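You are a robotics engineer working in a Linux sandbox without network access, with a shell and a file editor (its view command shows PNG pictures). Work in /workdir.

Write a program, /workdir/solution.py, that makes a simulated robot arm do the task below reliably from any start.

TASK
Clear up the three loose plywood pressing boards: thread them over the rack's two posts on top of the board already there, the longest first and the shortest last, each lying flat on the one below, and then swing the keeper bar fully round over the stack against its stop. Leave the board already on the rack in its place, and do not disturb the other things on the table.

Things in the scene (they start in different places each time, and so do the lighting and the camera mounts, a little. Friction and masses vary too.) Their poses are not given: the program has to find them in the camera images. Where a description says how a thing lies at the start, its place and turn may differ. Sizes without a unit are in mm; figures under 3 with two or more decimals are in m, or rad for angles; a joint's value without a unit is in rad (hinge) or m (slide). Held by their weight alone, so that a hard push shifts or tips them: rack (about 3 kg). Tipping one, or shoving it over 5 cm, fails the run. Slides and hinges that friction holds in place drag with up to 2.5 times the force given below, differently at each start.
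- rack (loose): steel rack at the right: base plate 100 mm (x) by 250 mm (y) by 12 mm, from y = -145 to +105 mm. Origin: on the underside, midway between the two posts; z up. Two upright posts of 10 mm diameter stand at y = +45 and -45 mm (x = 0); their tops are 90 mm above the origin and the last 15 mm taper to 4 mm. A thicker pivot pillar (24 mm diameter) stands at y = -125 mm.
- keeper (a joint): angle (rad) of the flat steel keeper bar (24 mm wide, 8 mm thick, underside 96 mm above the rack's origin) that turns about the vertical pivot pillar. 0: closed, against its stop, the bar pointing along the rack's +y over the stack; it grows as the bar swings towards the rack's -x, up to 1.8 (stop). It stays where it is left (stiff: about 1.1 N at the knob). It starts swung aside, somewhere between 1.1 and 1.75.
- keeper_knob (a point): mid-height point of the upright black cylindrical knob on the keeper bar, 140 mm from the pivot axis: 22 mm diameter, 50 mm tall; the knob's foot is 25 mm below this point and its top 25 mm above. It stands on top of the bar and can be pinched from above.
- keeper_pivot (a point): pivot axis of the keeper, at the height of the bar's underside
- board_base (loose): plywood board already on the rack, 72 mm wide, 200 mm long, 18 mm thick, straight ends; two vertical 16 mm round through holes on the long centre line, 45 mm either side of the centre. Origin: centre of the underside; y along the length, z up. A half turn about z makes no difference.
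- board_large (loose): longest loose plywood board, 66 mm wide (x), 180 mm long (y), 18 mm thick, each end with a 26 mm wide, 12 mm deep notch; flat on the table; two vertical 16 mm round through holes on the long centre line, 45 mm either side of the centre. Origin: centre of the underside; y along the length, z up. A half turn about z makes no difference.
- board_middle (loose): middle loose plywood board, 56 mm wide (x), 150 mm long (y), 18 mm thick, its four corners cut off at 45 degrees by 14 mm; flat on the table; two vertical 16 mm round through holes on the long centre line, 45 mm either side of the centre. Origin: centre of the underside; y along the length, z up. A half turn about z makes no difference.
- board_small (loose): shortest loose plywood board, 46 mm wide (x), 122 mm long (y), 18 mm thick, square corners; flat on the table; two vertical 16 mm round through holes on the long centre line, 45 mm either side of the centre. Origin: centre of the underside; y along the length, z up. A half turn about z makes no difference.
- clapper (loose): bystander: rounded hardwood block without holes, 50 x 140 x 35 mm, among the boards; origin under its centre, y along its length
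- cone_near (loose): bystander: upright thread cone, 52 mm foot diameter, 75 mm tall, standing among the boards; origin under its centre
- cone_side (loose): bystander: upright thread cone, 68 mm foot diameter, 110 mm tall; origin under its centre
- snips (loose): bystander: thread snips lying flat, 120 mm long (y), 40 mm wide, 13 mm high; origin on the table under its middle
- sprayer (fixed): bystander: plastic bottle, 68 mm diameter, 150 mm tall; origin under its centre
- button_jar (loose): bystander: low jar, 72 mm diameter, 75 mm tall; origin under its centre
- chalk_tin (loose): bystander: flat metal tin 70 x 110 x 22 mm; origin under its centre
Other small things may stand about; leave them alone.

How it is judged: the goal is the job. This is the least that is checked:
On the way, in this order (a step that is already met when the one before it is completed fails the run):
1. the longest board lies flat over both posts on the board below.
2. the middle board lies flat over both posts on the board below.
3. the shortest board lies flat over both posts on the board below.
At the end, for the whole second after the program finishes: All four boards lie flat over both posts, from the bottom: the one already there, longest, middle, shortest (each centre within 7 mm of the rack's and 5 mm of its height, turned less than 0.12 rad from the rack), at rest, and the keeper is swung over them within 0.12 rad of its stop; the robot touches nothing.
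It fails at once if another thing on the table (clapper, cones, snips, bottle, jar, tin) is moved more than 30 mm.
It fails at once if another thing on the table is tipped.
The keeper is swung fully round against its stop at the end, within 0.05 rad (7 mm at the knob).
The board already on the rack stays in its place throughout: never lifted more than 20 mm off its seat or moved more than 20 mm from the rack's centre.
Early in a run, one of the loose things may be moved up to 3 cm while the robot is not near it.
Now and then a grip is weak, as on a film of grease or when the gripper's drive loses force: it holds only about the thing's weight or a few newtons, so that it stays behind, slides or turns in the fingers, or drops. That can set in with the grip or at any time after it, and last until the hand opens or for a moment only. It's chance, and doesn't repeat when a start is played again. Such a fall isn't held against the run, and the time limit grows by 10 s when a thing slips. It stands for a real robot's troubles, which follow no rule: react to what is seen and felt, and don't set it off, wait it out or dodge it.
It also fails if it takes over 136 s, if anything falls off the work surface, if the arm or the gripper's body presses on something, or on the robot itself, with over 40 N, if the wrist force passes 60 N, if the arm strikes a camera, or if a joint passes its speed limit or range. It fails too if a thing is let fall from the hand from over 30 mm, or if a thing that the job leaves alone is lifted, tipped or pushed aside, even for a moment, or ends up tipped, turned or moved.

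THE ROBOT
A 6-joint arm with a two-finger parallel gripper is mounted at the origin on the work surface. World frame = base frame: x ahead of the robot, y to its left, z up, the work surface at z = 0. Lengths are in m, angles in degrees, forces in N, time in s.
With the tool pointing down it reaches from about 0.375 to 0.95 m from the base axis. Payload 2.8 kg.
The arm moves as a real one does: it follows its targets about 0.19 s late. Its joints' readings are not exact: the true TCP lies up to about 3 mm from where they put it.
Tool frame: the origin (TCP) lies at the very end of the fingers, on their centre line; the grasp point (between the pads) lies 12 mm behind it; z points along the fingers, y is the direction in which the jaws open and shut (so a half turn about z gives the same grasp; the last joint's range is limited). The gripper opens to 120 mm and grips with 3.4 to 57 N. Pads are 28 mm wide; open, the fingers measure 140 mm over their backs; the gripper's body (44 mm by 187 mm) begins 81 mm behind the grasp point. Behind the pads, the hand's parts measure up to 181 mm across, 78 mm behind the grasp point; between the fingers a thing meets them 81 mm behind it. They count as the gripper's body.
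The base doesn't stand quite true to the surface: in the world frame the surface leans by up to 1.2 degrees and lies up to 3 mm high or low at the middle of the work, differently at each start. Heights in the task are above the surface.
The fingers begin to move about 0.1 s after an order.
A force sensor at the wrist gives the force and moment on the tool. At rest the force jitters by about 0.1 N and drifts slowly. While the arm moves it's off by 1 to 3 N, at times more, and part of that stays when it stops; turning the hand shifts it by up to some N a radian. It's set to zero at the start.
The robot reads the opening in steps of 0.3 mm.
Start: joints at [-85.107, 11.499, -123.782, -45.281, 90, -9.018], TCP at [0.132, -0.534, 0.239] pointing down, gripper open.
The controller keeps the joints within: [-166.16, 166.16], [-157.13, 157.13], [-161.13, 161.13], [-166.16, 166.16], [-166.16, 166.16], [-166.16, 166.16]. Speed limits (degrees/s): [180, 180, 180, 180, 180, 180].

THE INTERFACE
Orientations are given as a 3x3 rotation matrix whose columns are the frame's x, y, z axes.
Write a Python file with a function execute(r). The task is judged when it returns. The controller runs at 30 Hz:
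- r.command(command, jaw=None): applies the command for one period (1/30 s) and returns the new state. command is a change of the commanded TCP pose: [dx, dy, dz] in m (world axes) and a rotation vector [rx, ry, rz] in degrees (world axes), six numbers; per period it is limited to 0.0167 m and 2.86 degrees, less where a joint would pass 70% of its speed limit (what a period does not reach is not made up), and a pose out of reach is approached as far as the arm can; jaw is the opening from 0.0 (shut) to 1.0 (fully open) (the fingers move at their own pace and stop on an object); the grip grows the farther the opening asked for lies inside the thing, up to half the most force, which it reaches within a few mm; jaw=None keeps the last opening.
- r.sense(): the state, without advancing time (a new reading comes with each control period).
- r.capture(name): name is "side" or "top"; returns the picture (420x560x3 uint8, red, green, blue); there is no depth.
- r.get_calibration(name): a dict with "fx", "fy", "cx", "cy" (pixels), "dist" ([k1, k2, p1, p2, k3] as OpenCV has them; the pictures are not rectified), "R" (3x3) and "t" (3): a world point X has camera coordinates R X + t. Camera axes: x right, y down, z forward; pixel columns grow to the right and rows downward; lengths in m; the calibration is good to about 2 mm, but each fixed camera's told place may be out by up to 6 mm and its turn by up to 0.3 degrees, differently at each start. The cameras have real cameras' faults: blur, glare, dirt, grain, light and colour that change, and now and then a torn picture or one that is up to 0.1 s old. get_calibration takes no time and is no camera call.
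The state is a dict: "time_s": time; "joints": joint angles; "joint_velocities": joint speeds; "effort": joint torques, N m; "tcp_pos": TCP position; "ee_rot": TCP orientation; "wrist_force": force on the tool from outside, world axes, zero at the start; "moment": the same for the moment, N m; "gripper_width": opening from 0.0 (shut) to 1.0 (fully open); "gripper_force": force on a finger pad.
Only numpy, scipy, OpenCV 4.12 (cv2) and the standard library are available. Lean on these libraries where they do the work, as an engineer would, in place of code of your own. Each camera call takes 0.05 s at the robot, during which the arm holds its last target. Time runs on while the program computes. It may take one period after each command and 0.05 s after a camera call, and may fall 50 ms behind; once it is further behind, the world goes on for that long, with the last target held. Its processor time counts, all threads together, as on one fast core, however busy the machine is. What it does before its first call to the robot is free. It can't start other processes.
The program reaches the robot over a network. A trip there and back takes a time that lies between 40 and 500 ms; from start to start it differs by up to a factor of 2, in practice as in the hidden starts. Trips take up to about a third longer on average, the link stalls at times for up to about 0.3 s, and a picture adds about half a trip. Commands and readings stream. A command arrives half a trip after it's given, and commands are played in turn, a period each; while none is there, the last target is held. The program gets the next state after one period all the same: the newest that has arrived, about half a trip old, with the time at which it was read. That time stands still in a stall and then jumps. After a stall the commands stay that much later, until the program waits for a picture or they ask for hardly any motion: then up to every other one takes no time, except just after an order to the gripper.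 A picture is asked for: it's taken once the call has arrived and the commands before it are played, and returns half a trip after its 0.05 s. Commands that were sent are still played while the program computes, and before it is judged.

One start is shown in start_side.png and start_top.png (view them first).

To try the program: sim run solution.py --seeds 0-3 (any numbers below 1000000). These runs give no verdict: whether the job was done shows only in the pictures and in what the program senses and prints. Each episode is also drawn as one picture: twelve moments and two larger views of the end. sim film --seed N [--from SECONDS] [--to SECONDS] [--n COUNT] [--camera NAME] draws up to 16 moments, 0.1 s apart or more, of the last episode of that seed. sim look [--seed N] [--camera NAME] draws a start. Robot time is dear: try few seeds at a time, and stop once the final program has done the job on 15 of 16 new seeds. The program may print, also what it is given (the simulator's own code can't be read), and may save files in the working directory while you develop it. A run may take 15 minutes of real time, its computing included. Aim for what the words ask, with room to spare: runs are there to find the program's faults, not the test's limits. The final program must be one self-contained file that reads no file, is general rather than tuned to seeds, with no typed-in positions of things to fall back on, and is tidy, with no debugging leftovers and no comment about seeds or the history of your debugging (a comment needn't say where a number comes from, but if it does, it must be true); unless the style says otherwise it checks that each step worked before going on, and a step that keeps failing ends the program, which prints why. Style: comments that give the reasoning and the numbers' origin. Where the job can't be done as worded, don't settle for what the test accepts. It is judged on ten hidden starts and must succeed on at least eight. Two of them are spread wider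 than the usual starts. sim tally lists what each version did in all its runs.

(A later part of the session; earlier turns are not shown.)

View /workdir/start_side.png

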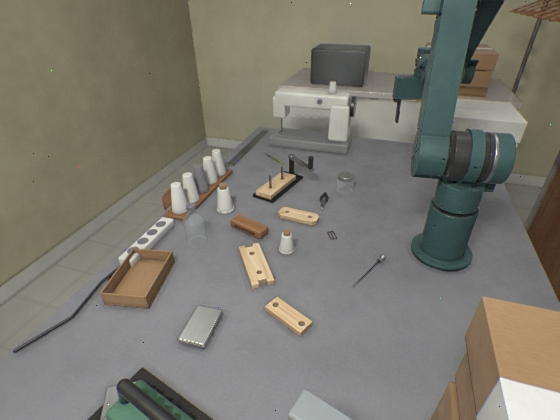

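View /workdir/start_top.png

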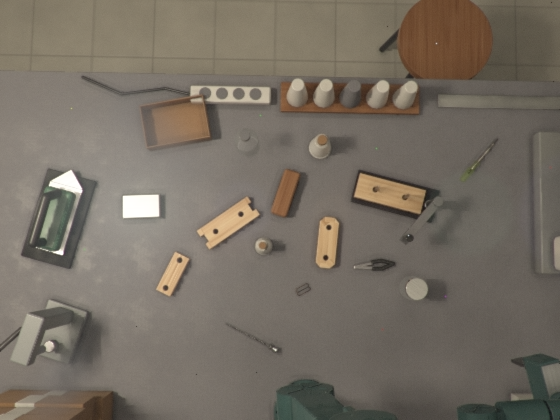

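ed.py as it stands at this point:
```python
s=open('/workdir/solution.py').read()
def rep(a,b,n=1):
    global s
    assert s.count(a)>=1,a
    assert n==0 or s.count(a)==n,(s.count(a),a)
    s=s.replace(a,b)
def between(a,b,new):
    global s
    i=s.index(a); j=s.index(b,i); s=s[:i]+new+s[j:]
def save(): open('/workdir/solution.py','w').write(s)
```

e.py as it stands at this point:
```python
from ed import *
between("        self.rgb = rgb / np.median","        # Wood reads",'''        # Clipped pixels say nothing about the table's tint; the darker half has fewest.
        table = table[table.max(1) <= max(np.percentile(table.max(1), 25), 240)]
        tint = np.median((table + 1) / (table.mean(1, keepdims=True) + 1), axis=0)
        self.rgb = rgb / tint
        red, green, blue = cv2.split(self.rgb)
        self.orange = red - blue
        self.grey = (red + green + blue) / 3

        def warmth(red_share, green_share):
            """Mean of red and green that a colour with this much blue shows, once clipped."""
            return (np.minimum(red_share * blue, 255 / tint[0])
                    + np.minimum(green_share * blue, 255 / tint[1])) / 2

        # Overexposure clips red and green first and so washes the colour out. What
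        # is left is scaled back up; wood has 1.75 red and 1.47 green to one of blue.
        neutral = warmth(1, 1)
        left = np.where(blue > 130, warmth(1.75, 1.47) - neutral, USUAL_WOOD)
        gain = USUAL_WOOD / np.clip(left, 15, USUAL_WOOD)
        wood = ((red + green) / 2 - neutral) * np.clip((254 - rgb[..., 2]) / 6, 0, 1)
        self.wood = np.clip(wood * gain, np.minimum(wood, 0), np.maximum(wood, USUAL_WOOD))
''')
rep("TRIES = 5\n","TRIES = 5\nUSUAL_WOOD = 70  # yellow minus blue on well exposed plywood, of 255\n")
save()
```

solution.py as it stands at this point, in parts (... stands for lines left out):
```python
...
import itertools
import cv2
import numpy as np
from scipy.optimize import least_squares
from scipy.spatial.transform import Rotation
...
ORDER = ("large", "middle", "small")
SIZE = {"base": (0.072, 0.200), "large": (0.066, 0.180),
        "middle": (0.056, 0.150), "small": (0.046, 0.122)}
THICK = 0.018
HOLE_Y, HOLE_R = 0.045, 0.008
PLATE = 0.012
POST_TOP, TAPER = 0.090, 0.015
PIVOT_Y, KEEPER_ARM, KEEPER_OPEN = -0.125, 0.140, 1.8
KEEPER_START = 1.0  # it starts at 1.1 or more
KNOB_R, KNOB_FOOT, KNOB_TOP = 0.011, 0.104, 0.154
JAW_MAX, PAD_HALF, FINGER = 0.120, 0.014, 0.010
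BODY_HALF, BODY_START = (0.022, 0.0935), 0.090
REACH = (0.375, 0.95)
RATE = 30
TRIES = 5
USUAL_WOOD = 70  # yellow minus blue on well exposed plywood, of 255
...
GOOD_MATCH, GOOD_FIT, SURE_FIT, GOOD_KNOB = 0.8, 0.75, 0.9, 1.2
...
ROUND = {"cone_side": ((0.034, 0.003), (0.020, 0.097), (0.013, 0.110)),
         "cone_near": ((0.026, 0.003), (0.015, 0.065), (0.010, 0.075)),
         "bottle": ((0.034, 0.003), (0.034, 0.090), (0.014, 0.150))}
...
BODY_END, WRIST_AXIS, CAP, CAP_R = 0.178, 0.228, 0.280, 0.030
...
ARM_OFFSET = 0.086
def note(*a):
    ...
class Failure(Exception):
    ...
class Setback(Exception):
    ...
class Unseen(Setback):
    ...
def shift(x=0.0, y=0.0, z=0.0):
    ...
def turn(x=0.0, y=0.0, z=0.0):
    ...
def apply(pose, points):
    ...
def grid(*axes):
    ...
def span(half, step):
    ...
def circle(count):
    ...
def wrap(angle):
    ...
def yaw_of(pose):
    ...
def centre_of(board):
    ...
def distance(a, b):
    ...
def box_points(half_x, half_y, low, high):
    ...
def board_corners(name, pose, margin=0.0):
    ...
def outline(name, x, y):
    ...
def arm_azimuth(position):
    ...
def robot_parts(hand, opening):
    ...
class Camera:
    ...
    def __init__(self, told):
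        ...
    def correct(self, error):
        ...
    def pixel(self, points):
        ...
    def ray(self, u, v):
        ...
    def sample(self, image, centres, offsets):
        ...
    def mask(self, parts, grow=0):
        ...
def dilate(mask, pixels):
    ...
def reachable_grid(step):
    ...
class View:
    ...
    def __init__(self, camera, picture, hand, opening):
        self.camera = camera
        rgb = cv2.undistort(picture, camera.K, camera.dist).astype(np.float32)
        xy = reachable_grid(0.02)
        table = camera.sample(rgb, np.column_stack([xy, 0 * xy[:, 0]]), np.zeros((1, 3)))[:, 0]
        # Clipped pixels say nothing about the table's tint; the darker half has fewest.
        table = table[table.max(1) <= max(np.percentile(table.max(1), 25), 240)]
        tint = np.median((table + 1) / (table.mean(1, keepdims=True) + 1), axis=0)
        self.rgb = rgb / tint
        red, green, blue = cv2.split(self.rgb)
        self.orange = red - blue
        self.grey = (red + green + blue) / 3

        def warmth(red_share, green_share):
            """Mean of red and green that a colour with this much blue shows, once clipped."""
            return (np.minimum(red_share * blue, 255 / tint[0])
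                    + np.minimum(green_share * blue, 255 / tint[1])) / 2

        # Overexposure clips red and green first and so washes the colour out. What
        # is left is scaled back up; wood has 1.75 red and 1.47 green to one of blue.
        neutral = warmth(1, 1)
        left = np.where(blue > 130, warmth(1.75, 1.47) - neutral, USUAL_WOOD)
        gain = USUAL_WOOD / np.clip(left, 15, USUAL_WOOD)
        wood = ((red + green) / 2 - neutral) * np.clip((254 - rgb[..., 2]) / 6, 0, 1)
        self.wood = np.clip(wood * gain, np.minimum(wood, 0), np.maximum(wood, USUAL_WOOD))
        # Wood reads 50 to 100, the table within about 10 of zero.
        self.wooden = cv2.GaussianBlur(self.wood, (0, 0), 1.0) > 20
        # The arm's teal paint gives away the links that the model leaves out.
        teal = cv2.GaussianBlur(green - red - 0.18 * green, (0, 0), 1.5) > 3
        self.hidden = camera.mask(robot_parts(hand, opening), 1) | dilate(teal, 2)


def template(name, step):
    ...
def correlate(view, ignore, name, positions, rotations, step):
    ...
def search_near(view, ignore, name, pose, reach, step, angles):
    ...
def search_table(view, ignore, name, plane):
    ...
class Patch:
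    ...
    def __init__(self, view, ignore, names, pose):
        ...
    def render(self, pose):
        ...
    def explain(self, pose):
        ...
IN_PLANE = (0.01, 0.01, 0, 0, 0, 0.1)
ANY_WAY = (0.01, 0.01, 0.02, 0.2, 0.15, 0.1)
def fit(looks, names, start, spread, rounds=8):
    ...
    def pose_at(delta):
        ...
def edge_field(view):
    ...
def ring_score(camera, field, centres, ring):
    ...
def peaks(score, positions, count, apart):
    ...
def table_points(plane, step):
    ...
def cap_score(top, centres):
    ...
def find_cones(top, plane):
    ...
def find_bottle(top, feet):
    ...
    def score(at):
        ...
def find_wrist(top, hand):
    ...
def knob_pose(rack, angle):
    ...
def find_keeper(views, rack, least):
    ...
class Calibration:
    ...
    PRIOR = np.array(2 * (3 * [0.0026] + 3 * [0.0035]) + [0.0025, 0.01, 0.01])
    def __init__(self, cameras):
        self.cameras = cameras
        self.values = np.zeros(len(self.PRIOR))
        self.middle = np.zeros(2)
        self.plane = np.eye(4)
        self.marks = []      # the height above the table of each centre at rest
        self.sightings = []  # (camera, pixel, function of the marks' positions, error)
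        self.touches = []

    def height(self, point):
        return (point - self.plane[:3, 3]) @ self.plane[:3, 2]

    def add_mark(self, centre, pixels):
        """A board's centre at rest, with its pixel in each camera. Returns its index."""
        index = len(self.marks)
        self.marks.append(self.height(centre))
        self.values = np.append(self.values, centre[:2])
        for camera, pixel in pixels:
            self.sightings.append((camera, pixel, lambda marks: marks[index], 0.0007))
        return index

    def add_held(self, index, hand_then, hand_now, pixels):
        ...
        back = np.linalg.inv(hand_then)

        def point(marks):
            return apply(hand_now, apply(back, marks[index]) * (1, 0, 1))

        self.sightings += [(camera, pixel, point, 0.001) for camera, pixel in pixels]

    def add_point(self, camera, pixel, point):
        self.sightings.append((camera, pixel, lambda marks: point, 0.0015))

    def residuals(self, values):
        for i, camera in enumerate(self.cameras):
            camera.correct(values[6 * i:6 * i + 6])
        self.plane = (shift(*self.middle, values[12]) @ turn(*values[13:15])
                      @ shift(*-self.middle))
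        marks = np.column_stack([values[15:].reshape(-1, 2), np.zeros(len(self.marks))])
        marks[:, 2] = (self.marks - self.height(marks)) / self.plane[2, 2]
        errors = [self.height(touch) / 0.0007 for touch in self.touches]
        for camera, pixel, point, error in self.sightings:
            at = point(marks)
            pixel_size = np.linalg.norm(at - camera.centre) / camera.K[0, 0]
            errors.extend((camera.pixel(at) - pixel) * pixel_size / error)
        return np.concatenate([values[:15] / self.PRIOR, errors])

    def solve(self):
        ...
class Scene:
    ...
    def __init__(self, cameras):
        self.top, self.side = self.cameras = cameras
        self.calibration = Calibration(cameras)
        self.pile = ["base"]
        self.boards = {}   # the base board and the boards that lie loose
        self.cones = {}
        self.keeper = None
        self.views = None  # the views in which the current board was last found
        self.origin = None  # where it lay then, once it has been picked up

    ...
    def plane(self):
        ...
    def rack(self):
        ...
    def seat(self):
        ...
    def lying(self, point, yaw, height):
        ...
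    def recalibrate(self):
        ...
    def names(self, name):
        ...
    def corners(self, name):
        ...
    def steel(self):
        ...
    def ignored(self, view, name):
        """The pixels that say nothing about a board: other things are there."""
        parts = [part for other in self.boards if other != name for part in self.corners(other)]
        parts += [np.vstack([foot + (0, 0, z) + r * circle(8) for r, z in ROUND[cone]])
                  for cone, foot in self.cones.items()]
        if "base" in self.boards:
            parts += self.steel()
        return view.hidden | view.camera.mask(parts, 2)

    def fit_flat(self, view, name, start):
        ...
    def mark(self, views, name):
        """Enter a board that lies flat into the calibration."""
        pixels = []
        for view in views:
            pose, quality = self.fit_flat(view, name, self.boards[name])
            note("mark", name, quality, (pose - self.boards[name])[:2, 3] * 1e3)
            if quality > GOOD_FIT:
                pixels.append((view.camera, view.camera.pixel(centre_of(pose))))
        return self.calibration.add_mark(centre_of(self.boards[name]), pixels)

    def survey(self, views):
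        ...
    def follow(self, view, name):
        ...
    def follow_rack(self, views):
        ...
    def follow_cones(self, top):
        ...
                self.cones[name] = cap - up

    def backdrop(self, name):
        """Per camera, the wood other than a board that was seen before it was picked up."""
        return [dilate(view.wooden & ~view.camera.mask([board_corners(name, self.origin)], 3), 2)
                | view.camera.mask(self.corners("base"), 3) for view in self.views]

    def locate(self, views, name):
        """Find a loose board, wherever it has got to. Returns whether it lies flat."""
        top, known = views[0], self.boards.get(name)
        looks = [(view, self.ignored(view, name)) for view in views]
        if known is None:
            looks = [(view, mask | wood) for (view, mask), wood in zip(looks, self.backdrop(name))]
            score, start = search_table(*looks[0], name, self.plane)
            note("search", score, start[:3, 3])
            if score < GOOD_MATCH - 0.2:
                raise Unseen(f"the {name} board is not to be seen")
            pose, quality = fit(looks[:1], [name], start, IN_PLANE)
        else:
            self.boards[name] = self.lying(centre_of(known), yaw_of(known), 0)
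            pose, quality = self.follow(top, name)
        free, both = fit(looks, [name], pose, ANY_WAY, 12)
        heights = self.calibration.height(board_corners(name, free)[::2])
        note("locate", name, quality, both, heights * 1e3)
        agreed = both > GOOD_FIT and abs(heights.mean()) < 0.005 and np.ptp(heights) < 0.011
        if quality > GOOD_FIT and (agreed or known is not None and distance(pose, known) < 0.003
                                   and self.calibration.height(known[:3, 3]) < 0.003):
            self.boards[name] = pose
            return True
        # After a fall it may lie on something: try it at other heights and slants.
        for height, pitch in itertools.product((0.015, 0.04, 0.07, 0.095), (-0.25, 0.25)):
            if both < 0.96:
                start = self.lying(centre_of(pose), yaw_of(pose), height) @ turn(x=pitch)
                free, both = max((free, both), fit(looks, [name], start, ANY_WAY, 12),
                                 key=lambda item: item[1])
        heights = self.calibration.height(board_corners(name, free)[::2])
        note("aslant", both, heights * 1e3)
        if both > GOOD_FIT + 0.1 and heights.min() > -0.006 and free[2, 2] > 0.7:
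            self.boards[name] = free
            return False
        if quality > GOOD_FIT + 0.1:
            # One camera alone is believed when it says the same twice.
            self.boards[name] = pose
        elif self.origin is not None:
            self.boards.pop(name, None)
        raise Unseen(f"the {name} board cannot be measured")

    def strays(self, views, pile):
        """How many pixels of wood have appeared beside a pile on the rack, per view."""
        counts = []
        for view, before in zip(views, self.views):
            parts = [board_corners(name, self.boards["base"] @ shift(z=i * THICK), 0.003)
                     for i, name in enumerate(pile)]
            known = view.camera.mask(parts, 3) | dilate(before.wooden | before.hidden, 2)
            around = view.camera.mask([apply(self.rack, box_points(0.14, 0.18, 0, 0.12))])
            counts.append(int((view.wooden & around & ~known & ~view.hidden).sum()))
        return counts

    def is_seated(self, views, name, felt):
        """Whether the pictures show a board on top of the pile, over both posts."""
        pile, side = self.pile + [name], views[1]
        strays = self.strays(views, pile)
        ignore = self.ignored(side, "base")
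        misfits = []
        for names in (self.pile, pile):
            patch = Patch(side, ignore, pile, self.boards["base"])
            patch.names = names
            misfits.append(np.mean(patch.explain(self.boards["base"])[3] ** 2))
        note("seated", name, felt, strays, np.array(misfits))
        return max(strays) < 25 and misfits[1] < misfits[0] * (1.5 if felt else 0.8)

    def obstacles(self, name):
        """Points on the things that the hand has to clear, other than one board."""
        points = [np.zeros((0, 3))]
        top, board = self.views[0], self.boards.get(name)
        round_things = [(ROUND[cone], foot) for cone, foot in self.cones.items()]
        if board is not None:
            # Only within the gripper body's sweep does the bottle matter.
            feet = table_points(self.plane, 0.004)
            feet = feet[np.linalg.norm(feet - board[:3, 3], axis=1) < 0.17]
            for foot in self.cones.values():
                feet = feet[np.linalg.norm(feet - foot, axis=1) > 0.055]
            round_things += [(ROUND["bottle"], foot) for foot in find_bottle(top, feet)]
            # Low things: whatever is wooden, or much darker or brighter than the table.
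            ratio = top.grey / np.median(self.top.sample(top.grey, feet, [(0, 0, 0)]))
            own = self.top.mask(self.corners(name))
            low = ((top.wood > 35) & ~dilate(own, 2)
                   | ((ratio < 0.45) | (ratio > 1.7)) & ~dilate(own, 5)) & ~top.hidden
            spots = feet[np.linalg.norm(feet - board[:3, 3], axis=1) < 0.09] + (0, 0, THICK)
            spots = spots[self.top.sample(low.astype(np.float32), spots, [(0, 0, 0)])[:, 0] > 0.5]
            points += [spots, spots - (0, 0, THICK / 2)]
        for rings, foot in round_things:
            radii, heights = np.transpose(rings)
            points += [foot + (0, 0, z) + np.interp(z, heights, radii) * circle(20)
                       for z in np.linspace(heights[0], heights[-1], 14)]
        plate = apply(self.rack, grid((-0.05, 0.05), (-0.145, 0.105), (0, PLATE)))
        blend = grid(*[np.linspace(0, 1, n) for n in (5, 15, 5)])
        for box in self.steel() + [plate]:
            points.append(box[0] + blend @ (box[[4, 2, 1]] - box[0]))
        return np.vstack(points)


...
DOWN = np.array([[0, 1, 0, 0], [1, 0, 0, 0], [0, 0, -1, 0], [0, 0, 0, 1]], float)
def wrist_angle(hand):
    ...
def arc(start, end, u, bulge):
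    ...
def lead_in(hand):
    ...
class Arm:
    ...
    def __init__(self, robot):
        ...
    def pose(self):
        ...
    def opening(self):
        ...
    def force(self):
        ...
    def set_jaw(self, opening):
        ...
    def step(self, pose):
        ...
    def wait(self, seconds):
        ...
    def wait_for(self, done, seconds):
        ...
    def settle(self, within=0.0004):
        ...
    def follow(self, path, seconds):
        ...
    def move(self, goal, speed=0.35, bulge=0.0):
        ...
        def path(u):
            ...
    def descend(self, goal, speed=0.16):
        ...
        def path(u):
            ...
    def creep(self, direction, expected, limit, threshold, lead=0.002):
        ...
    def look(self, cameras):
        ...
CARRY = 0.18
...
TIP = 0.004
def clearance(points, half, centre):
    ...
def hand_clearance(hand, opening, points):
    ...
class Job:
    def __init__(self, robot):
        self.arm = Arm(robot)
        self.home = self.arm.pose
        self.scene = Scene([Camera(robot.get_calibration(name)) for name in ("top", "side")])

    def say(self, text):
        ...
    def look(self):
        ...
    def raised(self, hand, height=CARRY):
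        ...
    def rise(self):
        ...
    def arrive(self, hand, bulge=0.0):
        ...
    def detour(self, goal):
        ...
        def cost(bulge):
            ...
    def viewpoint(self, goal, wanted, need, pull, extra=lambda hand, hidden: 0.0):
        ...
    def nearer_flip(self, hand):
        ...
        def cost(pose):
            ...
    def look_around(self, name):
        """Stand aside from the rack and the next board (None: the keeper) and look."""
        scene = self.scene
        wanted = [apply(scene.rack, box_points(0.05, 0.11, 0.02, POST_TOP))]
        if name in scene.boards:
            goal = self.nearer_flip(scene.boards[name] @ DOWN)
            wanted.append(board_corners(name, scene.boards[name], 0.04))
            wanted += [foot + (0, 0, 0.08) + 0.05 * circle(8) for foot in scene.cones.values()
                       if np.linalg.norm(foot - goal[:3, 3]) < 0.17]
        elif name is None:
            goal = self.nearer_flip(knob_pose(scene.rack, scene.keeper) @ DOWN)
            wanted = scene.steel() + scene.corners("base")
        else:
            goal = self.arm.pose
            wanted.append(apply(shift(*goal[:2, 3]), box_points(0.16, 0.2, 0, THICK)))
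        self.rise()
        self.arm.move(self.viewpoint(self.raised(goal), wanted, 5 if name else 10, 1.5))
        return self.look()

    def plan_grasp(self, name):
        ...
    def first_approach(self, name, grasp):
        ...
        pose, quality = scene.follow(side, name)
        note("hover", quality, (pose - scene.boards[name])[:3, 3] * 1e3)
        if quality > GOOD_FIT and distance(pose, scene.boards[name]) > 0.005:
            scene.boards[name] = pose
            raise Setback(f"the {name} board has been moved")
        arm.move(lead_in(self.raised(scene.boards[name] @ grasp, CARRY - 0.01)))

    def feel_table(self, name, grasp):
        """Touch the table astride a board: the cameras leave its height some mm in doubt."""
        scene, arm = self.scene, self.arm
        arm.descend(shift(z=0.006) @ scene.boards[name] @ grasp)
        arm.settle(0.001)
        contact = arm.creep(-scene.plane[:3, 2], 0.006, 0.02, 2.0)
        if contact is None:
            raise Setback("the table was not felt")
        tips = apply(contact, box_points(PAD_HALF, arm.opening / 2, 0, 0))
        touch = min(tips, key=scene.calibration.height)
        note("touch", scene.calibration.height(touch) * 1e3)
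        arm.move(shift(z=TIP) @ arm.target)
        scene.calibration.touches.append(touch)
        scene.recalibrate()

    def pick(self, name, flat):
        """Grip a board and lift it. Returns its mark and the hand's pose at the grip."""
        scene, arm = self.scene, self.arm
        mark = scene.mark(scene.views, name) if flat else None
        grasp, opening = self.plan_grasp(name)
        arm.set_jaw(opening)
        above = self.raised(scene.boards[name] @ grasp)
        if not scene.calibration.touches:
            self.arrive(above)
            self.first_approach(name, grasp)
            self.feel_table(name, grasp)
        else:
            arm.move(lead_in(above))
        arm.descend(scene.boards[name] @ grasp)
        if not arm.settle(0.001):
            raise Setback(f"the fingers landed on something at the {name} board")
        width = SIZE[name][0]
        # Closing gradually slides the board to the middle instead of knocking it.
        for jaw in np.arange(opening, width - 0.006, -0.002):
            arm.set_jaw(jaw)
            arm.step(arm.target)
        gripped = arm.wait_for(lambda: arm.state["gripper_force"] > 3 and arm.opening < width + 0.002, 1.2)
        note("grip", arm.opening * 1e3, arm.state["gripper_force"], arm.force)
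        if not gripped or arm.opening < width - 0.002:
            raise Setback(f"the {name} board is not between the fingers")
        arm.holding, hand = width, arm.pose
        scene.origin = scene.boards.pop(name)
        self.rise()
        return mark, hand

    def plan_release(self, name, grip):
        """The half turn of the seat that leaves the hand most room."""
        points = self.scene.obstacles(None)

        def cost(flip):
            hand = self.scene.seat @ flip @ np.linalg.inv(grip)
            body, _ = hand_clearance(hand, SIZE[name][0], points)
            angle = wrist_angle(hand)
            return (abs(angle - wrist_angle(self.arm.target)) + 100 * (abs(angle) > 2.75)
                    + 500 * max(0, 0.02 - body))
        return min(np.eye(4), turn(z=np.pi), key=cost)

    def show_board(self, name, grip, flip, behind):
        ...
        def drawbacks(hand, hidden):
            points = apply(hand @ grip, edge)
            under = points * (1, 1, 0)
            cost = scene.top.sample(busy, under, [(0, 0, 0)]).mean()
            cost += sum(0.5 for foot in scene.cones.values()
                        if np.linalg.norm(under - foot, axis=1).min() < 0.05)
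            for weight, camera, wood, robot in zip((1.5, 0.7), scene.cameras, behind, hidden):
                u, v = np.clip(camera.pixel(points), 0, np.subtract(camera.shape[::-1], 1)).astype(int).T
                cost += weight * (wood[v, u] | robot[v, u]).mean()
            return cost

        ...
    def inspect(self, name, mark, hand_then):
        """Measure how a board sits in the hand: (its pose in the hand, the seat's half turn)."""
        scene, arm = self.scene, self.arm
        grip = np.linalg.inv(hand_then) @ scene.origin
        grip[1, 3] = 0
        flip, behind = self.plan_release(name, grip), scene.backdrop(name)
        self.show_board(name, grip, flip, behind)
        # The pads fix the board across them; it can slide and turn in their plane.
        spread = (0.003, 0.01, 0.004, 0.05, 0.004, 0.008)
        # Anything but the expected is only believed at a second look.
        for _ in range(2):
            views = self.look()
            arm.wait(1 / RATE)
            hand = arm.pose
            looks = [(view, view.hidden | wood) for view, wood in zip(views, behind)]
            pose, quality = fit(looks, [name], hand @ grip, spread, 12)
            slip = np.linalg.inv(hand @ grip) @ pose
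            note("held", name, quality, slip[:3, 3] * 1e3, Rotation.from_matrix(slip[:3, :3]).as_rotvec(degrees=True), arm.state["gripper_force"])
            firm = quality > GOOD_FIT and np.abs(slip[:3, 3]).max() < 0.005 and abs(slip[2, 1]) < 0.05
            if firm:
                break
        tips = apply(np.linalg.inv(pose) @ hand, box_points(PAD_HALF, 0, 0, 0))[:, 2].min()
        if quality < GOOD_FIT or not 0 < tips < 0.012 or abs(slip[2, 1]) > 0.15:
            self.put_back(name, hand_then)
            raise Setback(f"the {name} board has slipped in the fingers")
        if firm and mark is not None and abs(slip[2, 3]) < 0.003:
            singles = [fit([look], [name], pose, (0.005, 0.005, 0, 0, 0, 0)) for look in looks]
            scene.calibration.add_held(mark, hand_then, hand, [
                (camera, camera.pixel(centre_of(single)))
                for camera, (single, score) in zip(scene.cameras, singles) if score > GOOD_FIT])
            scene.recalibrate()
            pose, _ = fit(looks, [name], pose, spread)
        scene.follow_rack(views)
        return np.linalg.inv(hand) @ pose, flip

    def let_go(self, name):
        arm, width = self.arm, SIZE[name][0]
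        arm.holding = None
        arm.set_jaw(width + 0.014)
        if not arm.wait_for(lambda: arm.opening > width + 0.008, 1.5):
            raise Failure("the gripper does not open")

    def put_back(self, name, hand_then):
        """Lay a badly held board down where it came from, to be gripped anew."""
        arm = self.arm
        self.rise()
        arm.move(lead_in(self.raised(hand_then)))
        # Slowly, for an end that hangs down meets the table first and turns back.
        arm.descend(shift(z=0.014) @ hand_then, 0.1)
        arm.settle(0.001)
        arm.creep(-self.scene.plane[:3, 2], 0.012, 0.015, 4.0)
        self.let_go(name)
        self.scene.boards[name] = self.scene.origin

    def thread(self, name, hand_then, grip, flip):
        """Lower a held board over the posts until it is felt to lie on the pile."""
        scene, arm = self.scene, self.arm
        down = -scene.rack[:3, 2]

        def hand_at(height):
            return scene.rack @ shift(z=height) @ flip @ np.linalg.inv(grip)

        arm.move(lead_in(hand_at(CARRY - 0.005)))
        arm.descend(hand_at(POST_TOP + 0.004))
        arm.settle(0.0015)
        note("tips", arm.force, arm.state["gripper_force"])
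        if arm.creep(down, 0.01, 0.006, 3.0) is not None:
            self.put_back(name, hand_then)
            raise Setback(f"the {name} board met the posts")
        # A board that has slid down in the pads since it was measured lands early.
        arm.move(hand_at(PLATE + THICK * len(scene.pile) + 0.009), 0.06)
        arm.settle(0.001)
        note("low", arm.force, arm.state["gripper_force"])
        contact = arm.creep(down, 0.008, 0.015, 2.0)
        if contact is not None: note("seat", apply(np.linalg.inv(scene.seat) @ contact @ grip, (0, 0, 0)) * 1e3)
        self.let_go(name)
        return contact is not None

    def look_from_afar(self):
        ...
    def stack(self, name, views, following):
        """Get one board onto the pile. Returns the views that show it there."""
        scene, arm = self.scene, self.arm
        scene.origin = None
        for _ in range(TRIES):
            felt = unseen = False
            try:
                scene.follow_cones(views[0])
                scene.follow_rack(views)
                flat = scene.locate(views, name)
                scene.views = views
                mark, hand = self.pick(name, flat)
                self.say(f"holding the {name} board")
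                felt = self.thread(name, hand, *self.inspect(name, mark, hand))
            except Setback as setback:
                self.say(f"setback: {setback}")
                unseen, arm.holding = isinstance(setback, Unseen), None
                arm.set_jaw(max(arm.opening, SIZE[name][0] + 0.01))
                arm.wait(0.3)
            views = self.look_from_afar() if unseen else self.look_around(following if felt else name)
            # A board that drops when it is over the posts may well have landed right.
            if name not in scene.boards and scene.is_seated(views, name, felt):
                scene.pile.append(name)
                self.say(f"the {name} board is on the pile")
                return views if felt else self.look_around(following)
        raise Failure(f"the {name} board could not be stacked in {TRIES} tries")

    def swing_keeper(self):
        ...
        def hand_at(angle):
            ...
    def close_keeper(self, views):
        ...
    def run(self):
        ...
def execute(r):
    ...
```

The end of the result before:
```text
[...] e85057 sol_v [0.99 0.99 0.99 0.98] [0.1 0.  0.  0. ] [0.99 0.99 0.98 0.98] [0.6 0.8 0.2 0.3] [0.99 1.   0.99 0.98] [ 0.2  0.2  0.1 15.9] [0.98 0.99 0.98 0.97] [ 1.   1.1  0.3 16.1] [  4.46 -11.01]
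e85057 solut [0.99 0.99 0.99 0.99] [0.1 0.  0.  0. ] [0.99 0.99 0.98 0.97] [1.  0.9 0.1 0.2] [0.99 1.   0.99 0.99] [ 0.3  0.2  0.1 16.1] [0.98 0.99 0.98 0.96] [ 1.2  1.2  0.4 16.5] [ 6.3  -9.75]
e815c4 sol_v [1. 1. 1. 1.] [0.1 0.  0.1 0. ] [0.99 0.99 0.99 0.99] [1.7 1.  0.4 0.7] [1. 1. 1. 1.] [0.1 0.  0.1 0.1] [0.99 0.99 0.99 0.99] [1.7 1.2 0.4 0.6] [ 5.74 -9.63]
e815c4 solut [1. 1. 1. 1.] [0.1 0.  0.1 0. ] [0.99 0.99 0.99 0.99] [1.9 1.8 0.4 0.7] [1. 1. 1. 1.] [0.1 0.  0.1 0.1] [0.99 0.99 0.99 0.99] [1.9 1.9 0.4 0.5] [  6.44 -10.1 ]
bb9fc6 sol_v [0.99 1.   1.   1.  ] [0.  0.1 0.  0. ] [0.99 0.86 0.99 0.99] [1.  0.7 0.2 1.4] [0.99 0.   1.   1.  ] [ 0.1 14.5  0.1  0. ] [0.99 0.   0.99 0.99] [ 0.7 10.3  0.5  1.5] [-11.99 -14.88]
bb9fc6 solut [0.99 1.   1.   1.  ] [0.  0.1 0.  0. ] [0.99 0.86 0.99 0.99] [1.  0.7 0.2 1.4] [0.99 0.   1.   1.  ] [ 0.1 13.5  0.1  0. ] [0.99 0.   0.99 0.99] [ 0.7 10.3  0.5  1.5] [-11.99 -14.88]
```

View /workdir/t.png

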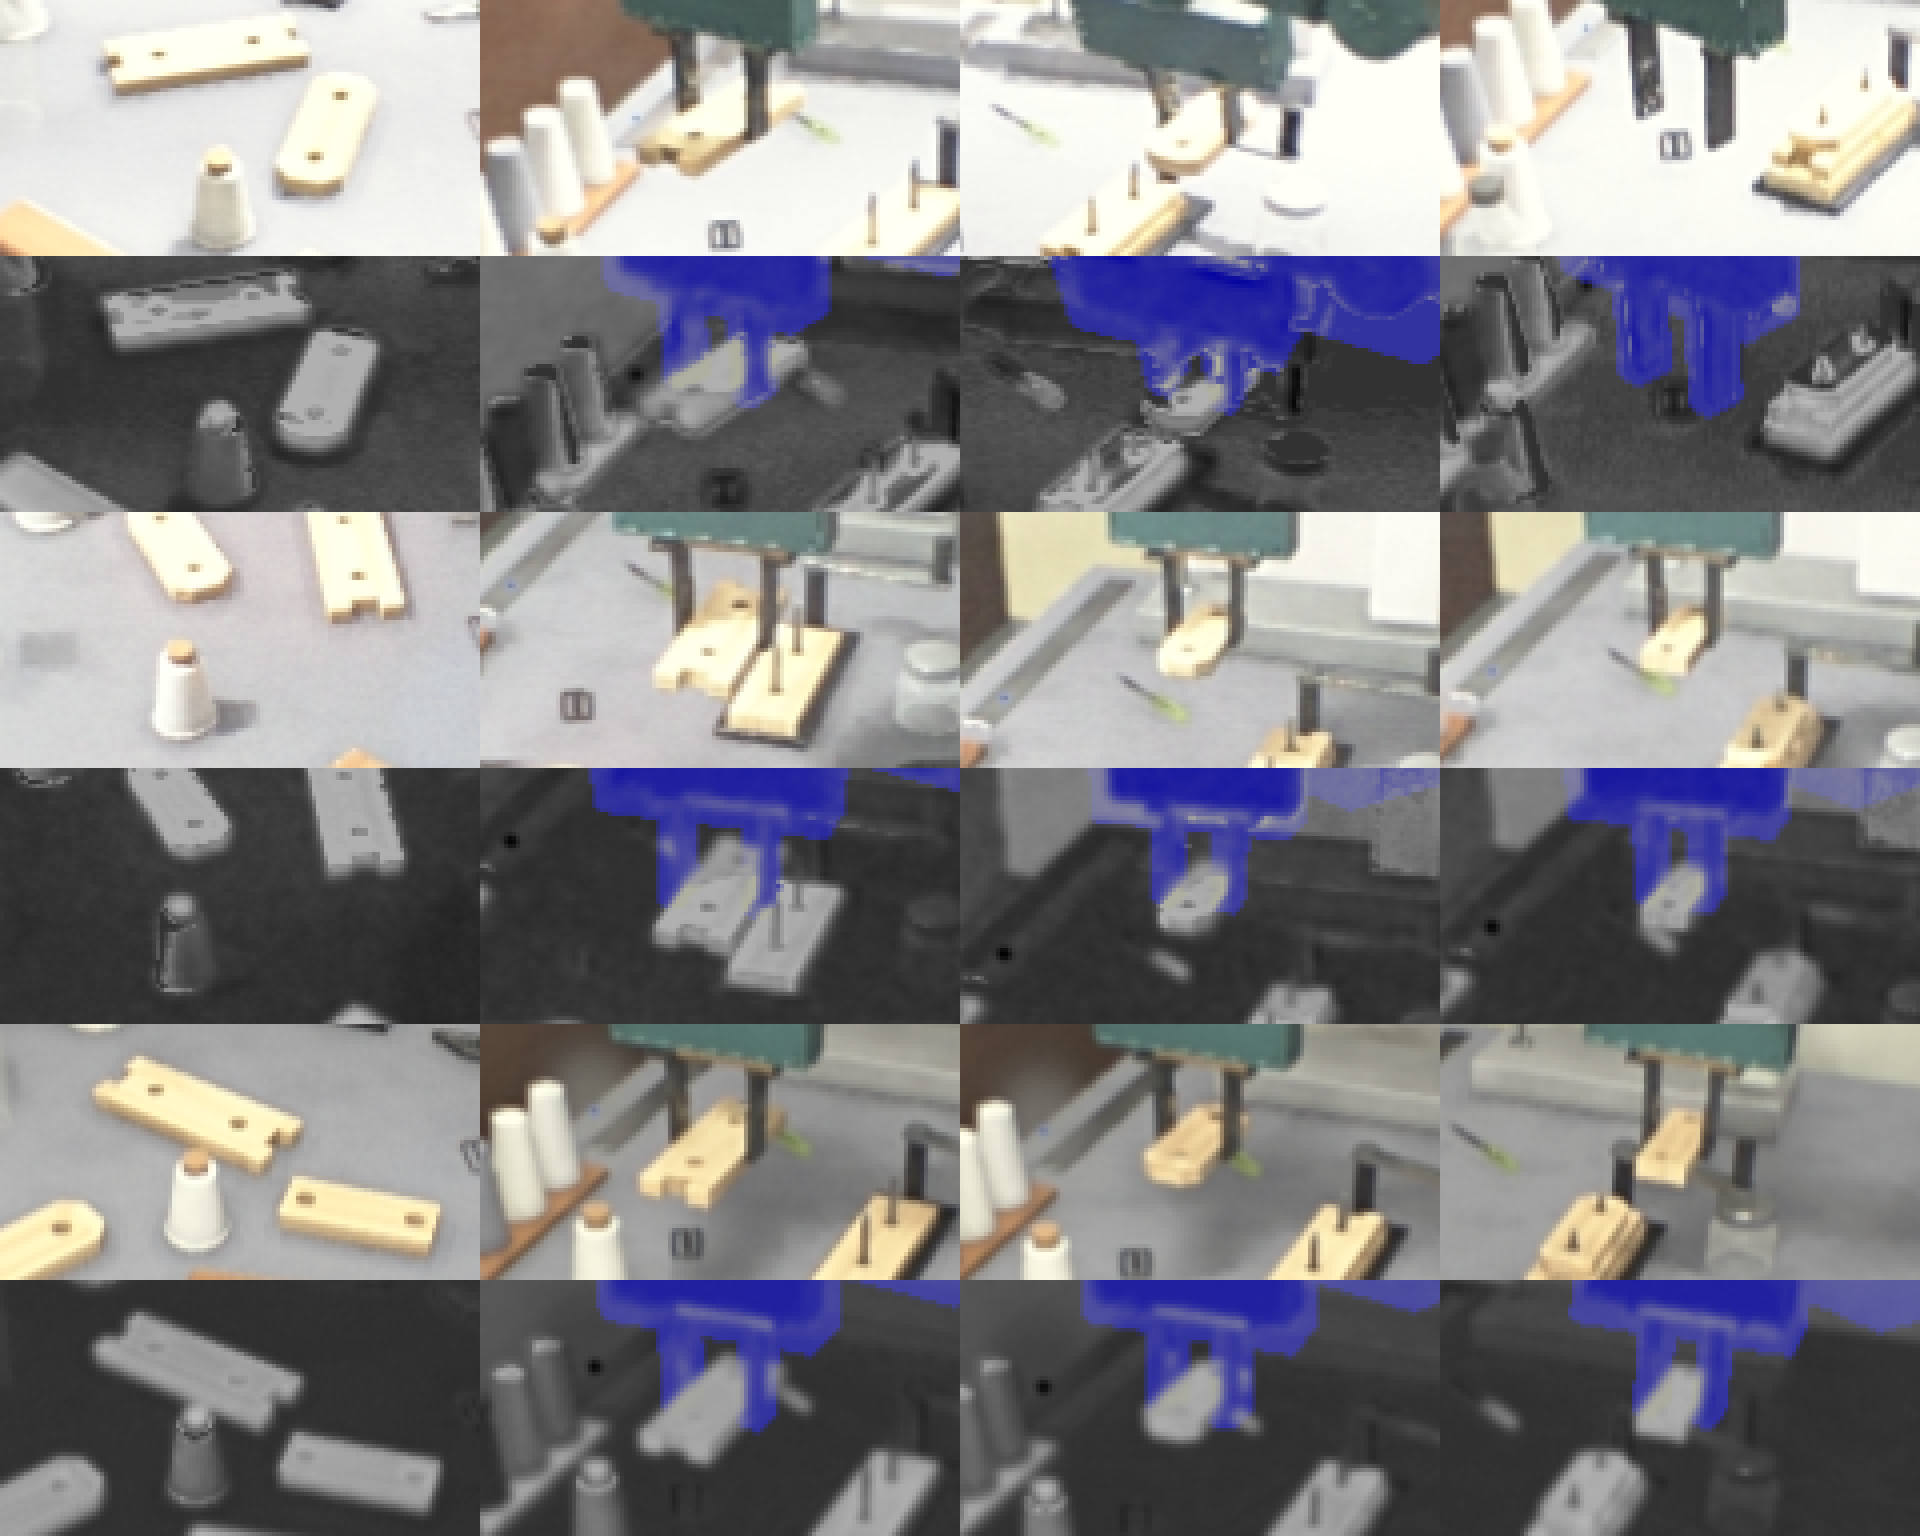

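```bash
cd /workdir; cat > e.py <<'E'
from ed import *
rep("the darker half has fewest","the darkest quarter has fewest")
rep('''        self.hidden = camera.mask(robot_parts(hand, opening), 1) | dilate(teal, 2)
''','''        self.hidden = camera.mask(robot_parts(hand, opening), 1) | dilate(teal, 2)
        # Pure white may be wood or table.
        self.blind = self.hidden | (cv2.blur(rgb[..., 2], (3, 3)) > 251)
''')
rep("return view.hidden | view.camera.mask(parts, 2)","return view.blind | view.camera.mask(parts, 2)")
between("    def add_mark(","    def add_point",'''    @staticmethod
    def sighting(camera, pose, quality):
        """(camera, pixel of a fitted board's centre, error): a poor fit is a few mm off."""
        return camera, camera.pixel(centre_of(pose)), 0.0007 + 0.025 * max(0, 0.985 - quality)

    def add_mark(self, centre, sightings):
        """A board's centre at rest. Returns its index."""
        index = len(self.marks)
        self.marks.append(self.height(centre))
        self.values = np.append(self.values, centre[:2])
        self.sightings += [(*seen, lambda marks: marks[index]) for seen in sightings]
        return index

    def add_held(self, index, hand_then, hand_now, sightings):
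        """A mark that the jaws have centred between them and carried elsewhere."""
        back = np.linalg.inv(hand_then)

        def point(marks):
            return apply(hand_now, apply(back, marks[index]) * (1, 0, 1))

        # The arm's own error changes by most of a millimetre on the way.
        self.sightings += [(camera, pixel, np.hypot(error, 0.0008), point)
                           for camera, pixel, error in sightings]

''')
rep("(camera, pixel, lambda marks: point, 0.0015)","(camera, pixel, 0.0015, lambda marks: point)")
rep("for camera, pixel, point, error in self.sightings","for camera, pixel, error, point in self.sightings")
rep("(camera, pixel, function of the marks' positions, error)","(camera, pixel, error, the point given the marks' positions)")
rep("        pixels = []\n","        sightings = []\n")
rep("pixels.append((view.camera, view.camera.pixel(centre_of(pose))))","sightings.append(Calibration.sighting(view.camera, pose, quality))")
rep("centre_of(self.boards[name]), pixels)","centre_of(self.boards[name]), sightings)")
between("    def locate(self","    def strays",'''    def confirm(self, views, name):
        """Bring up to date the pose of a board that lies flat on the table."""
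        old = self.boards[name]
        pose, quality = self.follow(views[0], name)
        note("confirm", name, quality, distance(pose, old))
        if quality < GOOD_FIT:
            score, start = search_table(views[0], self.ignored(views[0], name), name, self.plane)
            pose, quality = self.fit_flat(views[0], name, start)
            if score < GOOD_MATCH or quality < GOOD_FIT:
                raise Unseen(f"the {name} board is not to be seen")
        self.boards[name] = pose
        if distance(pose, old) > 0.003:
            check, quality = self.follow(views[1], name)
            if quality > SURE_FIT and distance(check, pose) > 0.008:
                raise Unseen(f"the cameras disagree about the {name} board")

    def find_fallen(self, views, name):
        """Find a board that the hand has lost. Returns whether it lies flat on the table."""
        looks = [(view, self.ignored(view, name) | wood)
                 for view, wood in zip(views, self.backdrop(name))]
        score, start = search_table(*looks[0], name, self.plane)
        note("search", score, start[:3, 3])
        if score < GOOD_MATCH - 0.2:
            raise Unseen(f"the {name} board is not to be seen")
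        flat, quality = fit(looks[:1], [name], start, IN_PLANE)
        free, both = fit(looks, [name], flat, ANY_WAY, 12)
        note("fallen", quality, both, self.calibration.height(board_corners(name, free)[::2]) * 1e3)
        # It may lie on something: try it at other heights and slants.
        for height, pitch in itertools.product((0.015, 0.04, 0.07, 0.095), (-0.25, 0.25)):
            if both < 0.96:
                start = self.lying(centre_of(flat), yaw_of(flat), height) @ turn(x=pitch)
                free, both = max((free, both), fit(looks, [name], start, ANY_WAY, 12),
                                 key=lambda item: item[1])
        heights = self.calibration.height(board_corners(name, free)[::2])
        note("aslant", both, heights * 1e3)
        if both > GOOD_FIT + 0.1 and heights.max() > 0.011 and heights.min() > -0.008:
            if free[2, 2] < 0.7:
                raise Failure(f"the {name} board has fallen so that it stands too steeply to grip")
            self.boards[name] = shift(z=max(0, -heights.min())) @ free
            return False
        if quality < GOOD_FIT + 0.1:
            raise Unseen(f"the {name} board cannot be measured")
        self.boards[name] = flat
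        return True

''')
rep('''            known = view.camera.mask(parts, 3) | dilate(before.wooden | before.hidden, 2)
''','''            known = view.camera.mask(parts, 3) | dilate(before.wooden | before.blind, 2)
''')
rep("counts.append(int((view.wooden & around & ~known & ~view.hidden).sum()))","counts.append(int(((view.wood > USUAL_WOOD / 2) & around & ~known & ~view.blind).sum()))")
rep("(1.5 if felt else 0.8)","(2 if felt else 0.8)")
rep("((top.wood > 35) &","((top.wood > USUAL_WOOD / 2) &")
between("    def feel_table","    def plan_release",'''    def feel_table(self, name, grasp):
        """Touch the table astride a board: the cameras leave its height some mm in doubt."""
        scene, arm = self.scene, self.arm
        margin = 0.004 if scene.calibration.touches else 0.006
        arm.descend(shift(z=margin) @ scene.boards[name] @ grasp)
        arm.settle(0.001)
        contact = arm.creep(-scene.plane[:3, 2], margin + TIP - 0.001, margin + 0.014, 2.0)
        if contact is None:
            raise Setback("the table was not felt")
        tips = apply(contact, box_points(PAD_HALF, arm.opening / 2, 0, 0))
        touch = min(tips, key=scene.calibration.height)
        note("touch", scene.calibration.height(touch) * 1e3)
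        scene.calibration.touches.append(touch)
        scene.recalibrate()
        # The touch is surer than the plane that is fitted through it.
        scene.boards[name] = shift(z=scene.calibration.height(touch)) @ scene.boards[name]

    def pick(self, name, flat):
        """Grip a board and lift it. Returns its mark and the hand's pose at the grip."""
        scene, arm = self.scene, self.arm
        mark = scene.mark(scene.views, name) if flat else None
        grasp, opening = self.plan_grasp(name)
        arm.set_jaw(opening)
        above = self.raised(scene.boards[name] @ grasp)
        if scene.calibration.touches:
            arm.move(lead_in(above))
        else:
            self.arrive(above)
            self.first_approach(name, grasp)
        if flat:
            self.feel_table(name, grasp)
            arm.move(scene.boards[name] @ grasp)
        else:
            arm.descend(shift(z=0.022) @ scene.boards[name] @ grasp)
            arm.settle(0.001)
            contact = arm.creep(np.array([0, 0, -1.0]), 0.022, 0.02, 2.0)
            arm.move(shift(z=0.002) @ arm.target if contact is not None else scene.boards[name] @ grasp)
        width = SIZE[name][0]
        # Closing gradually slides the board to the middle instead of knocking it.
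        for jaw in np.arange(opening, width - 0.006, -0.002):
            arm.set_jaw(jaw)
            arm.step(arm.target)
        gripped = arm.wait_for(
            lambda: arm.state["gripper_force"] > 2 and arm.opening < width + 0.002, 1.5)
        note("grip", arm.opening * 1e3, arm.state["gripper_force"], arm.force)
        if not gripped or arm.opening < width - 0.002:
            raise Setback(f"the {name} board is not gripped")
        arm.holding, hand = width, arm.pose
        scene.origin = scene.boards.pop(name)
        self.rise()
        return mark, hand

''')
rep('''            cost += sum(0.5 for foot in scene.cones.values()
''','''            cost += sum(1 for poor in self.poor_spots if distance(hand, poor) < 0.08)
            cost += sum(0.5 for foot in scene.cones.values()
''')
rep('''        self.home = self.arm.pose
''','''        self.home = self.arm.pose
        self.poor_spots = []  # where glare or dirt spoiled the view of a held board
''')
between("        # The pads fix the board across them","    def let_go",'''        # The pads fix the board across them; it can slide and turn in their plane.
        loose, level = (0.003, 0.01, 0.004, 0.05, 0.004, 0.008), (0.003, 0.01, 0, 0, 0, 0.008)
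        # Anything but the expected is only believed at a second look.
        for last in (False, True):
            views = self.look()
            arm.wait(1 / RATE)
            hand = arm.pose
            looks = [(view, view.blind | wood) for view, wood in zip(views, behind)]
            free, both = fit(looks, [name], hand @ grip, loose, 12)
            slip = np.linalg.inv(hand @ grip) @ free
            # The side view shows whether it has sunk or turned, but it is the coarser
            # one. The rack was measured in the top view, so the board is too.
            sunk = both > SURE_FIT and (slip[2, 3] < -0.004 or abs(slip[2, 1]) > 0.06)
            start = free if sunk else hand @ grip @ shift(y=slip[1, 3] * (both > GOOD_FIT))
            pose, quality = fit(looks[:1], [name], start, level)
            note("held", name, both, slip[:3, 3] * 1e3, slip[2, 1] * 57.3, sunk, quality, arm.state["gripper_force"])
            slip = np.linalg.inv(hand @ grip) @ pose
            note("top", slip[:3, 3] * 1e3, slip[1, 0] * 57.3)
            firm = quality > GOOD_FIT and not sunk and np.abs(slip[:2, 3]).max() < 0.005
            if firm or last:
                break
            if quality < GOOD_FIT:
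                self.poor_spots.append(hand)
                self.show_board(name, grip, flip, behind)
        tips = apply(np.linalg.inv(pose) @ hand, box_points(PAD_HALF, 0, 0, 0))[:, 2].min()
        if quality < GOOD_FIT or not -0.001 < tips < 0.013 or abs(slip[2, 1]) > 0.15:
            self.put_back(name, hand_then)
            raise Setback(f"the {name} board has slipped in the fingers")
        if firm and mark is not None:
            singles = [fit([look], [name], pose, (0.005, 0.005, 0, 0, 0, 0)) for look in looks]
            scene.calibration.add_held(mark, hand_then, hand, [
                Calibration.sighting(camera, *single)
                for camera, single in zip(scene.cameras, singles) if single[1] > GOOD_FIT])
            scene.recalibrate()
            pose, _ = fit(looks[:1], [name], pose, level)
        scene.follow_rack(views)
        return np.linalg.inv(hand) @ pose, flip

''')
rep('''        self.scene.boards[name] = self.scene.origin
''','')
rep("        contact = arm.creep(down, 0.008, 0.015, 2.0)","        contact = arm.creep(down, 0.008, 0.017, 2.0)")
rep('''                flat = scene.locate(views, name)
''','''                if name in scene.boards and flat:
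                    scene.confirm(views, name)
                else:
                    scene.boards.pop(name, None)
                    flat = scene.find_fallen(views, name)
''')
rep("        scene.origin = None\n","        flat = True\n")
rep("self.origin = None  # where it lay then, once it has been picked up","self.origin = None  # where it lay then")
rep('''                scene.views = views
''','''                scene.views, scene.origin = views, scene.boards[name]
''')
rep("scene.origin = scene.boards.pop(name)","scene.origin = scene.boards.pop(name)")
rep('''            wanted.append(apply(shift(*goal[:2, 3]), box''','''            wanted.append(apply(shift(*goal[:2, 3]), box''')
save()
E
python3 e.py; cat > fault.txt <<'E'
def FAULT(s,jaw):
    # lets go of the board once, at a moment that differs between starts
    if not s.log: s.n=0; s.done=0; s.rack=None; return jaw
    st=s.log[-1][2]
    if PHASE[0] and not s.done:
        s.n+=1
        if s.n>=PHASE[0]: s.done=1; s.left=8; print('INJECT',st['time_s'],st['tcp_pos'])
    if s.done==1:
        s.left-=1
        if s.left<=0: s.done=2
        return jaw+.09
    return jaw
PHASE=[0]
def _arm(fn,board,n):
    f=getattr(Job,fn)
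    def g(job,name,*a):
        if name==board and not PHASE[0]: PHASE[0]=n
        return f(job,name,*a)
    setattr(Job,fn,g)
E
(cat fault.txt; echo "_arm('show_board','large',25)") > f1.txt
sed -i 's/    try: _execute(R)/    try: _execute(R)\n    except Exception: print(traceback.format_exc())\n    finally: save(R)\ndef save(R):\n    import pickle,zlib/; /^    except Exception: print(traceback.format_exc())$/{x;s/^/x/;/^x$/{x;d};x}' rec.txt; cat rec.txt
```

```text


_execute = execute
def execute(r):
    import pickle, time, zlib, traceback
    np.set_printoptions(suppress=True, linewidth=250)
    class Rec:
        def __init__(s): s.log=[]; s.pics=[]; s.cal={}; s.jaw=None
        def command(s,c,jaw=None):
            st=r.command(c,FAULT(s,jaw)); s.log.append((c,jaw,st)); return st
        def sense(s): return r.sense()
        def capture(s,n):
            i=r.capture(n); s.pics.append((n,i,r.sense())); return i
        def get_calibration(s,n): s.cal[n]=r.get_calibration(n); return s.cal[n]
    R=Rec(); t=time.process_time()
    try: _execute(R)
    except Exception: print(traceback.format_exc())
    finally: save(R)
def save(R):
    import pickle,zlib
    tag='%06x'%(zlib.crc32(R.cal['top']['t'].tobytes())&0xffffff); print('REC',tag)
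    pickle.dump((R.log,R.pics,R.cal),open('data/r_%s.pkl'%tag,'wb'))
def FAULT(s,jaw): return jaw
```

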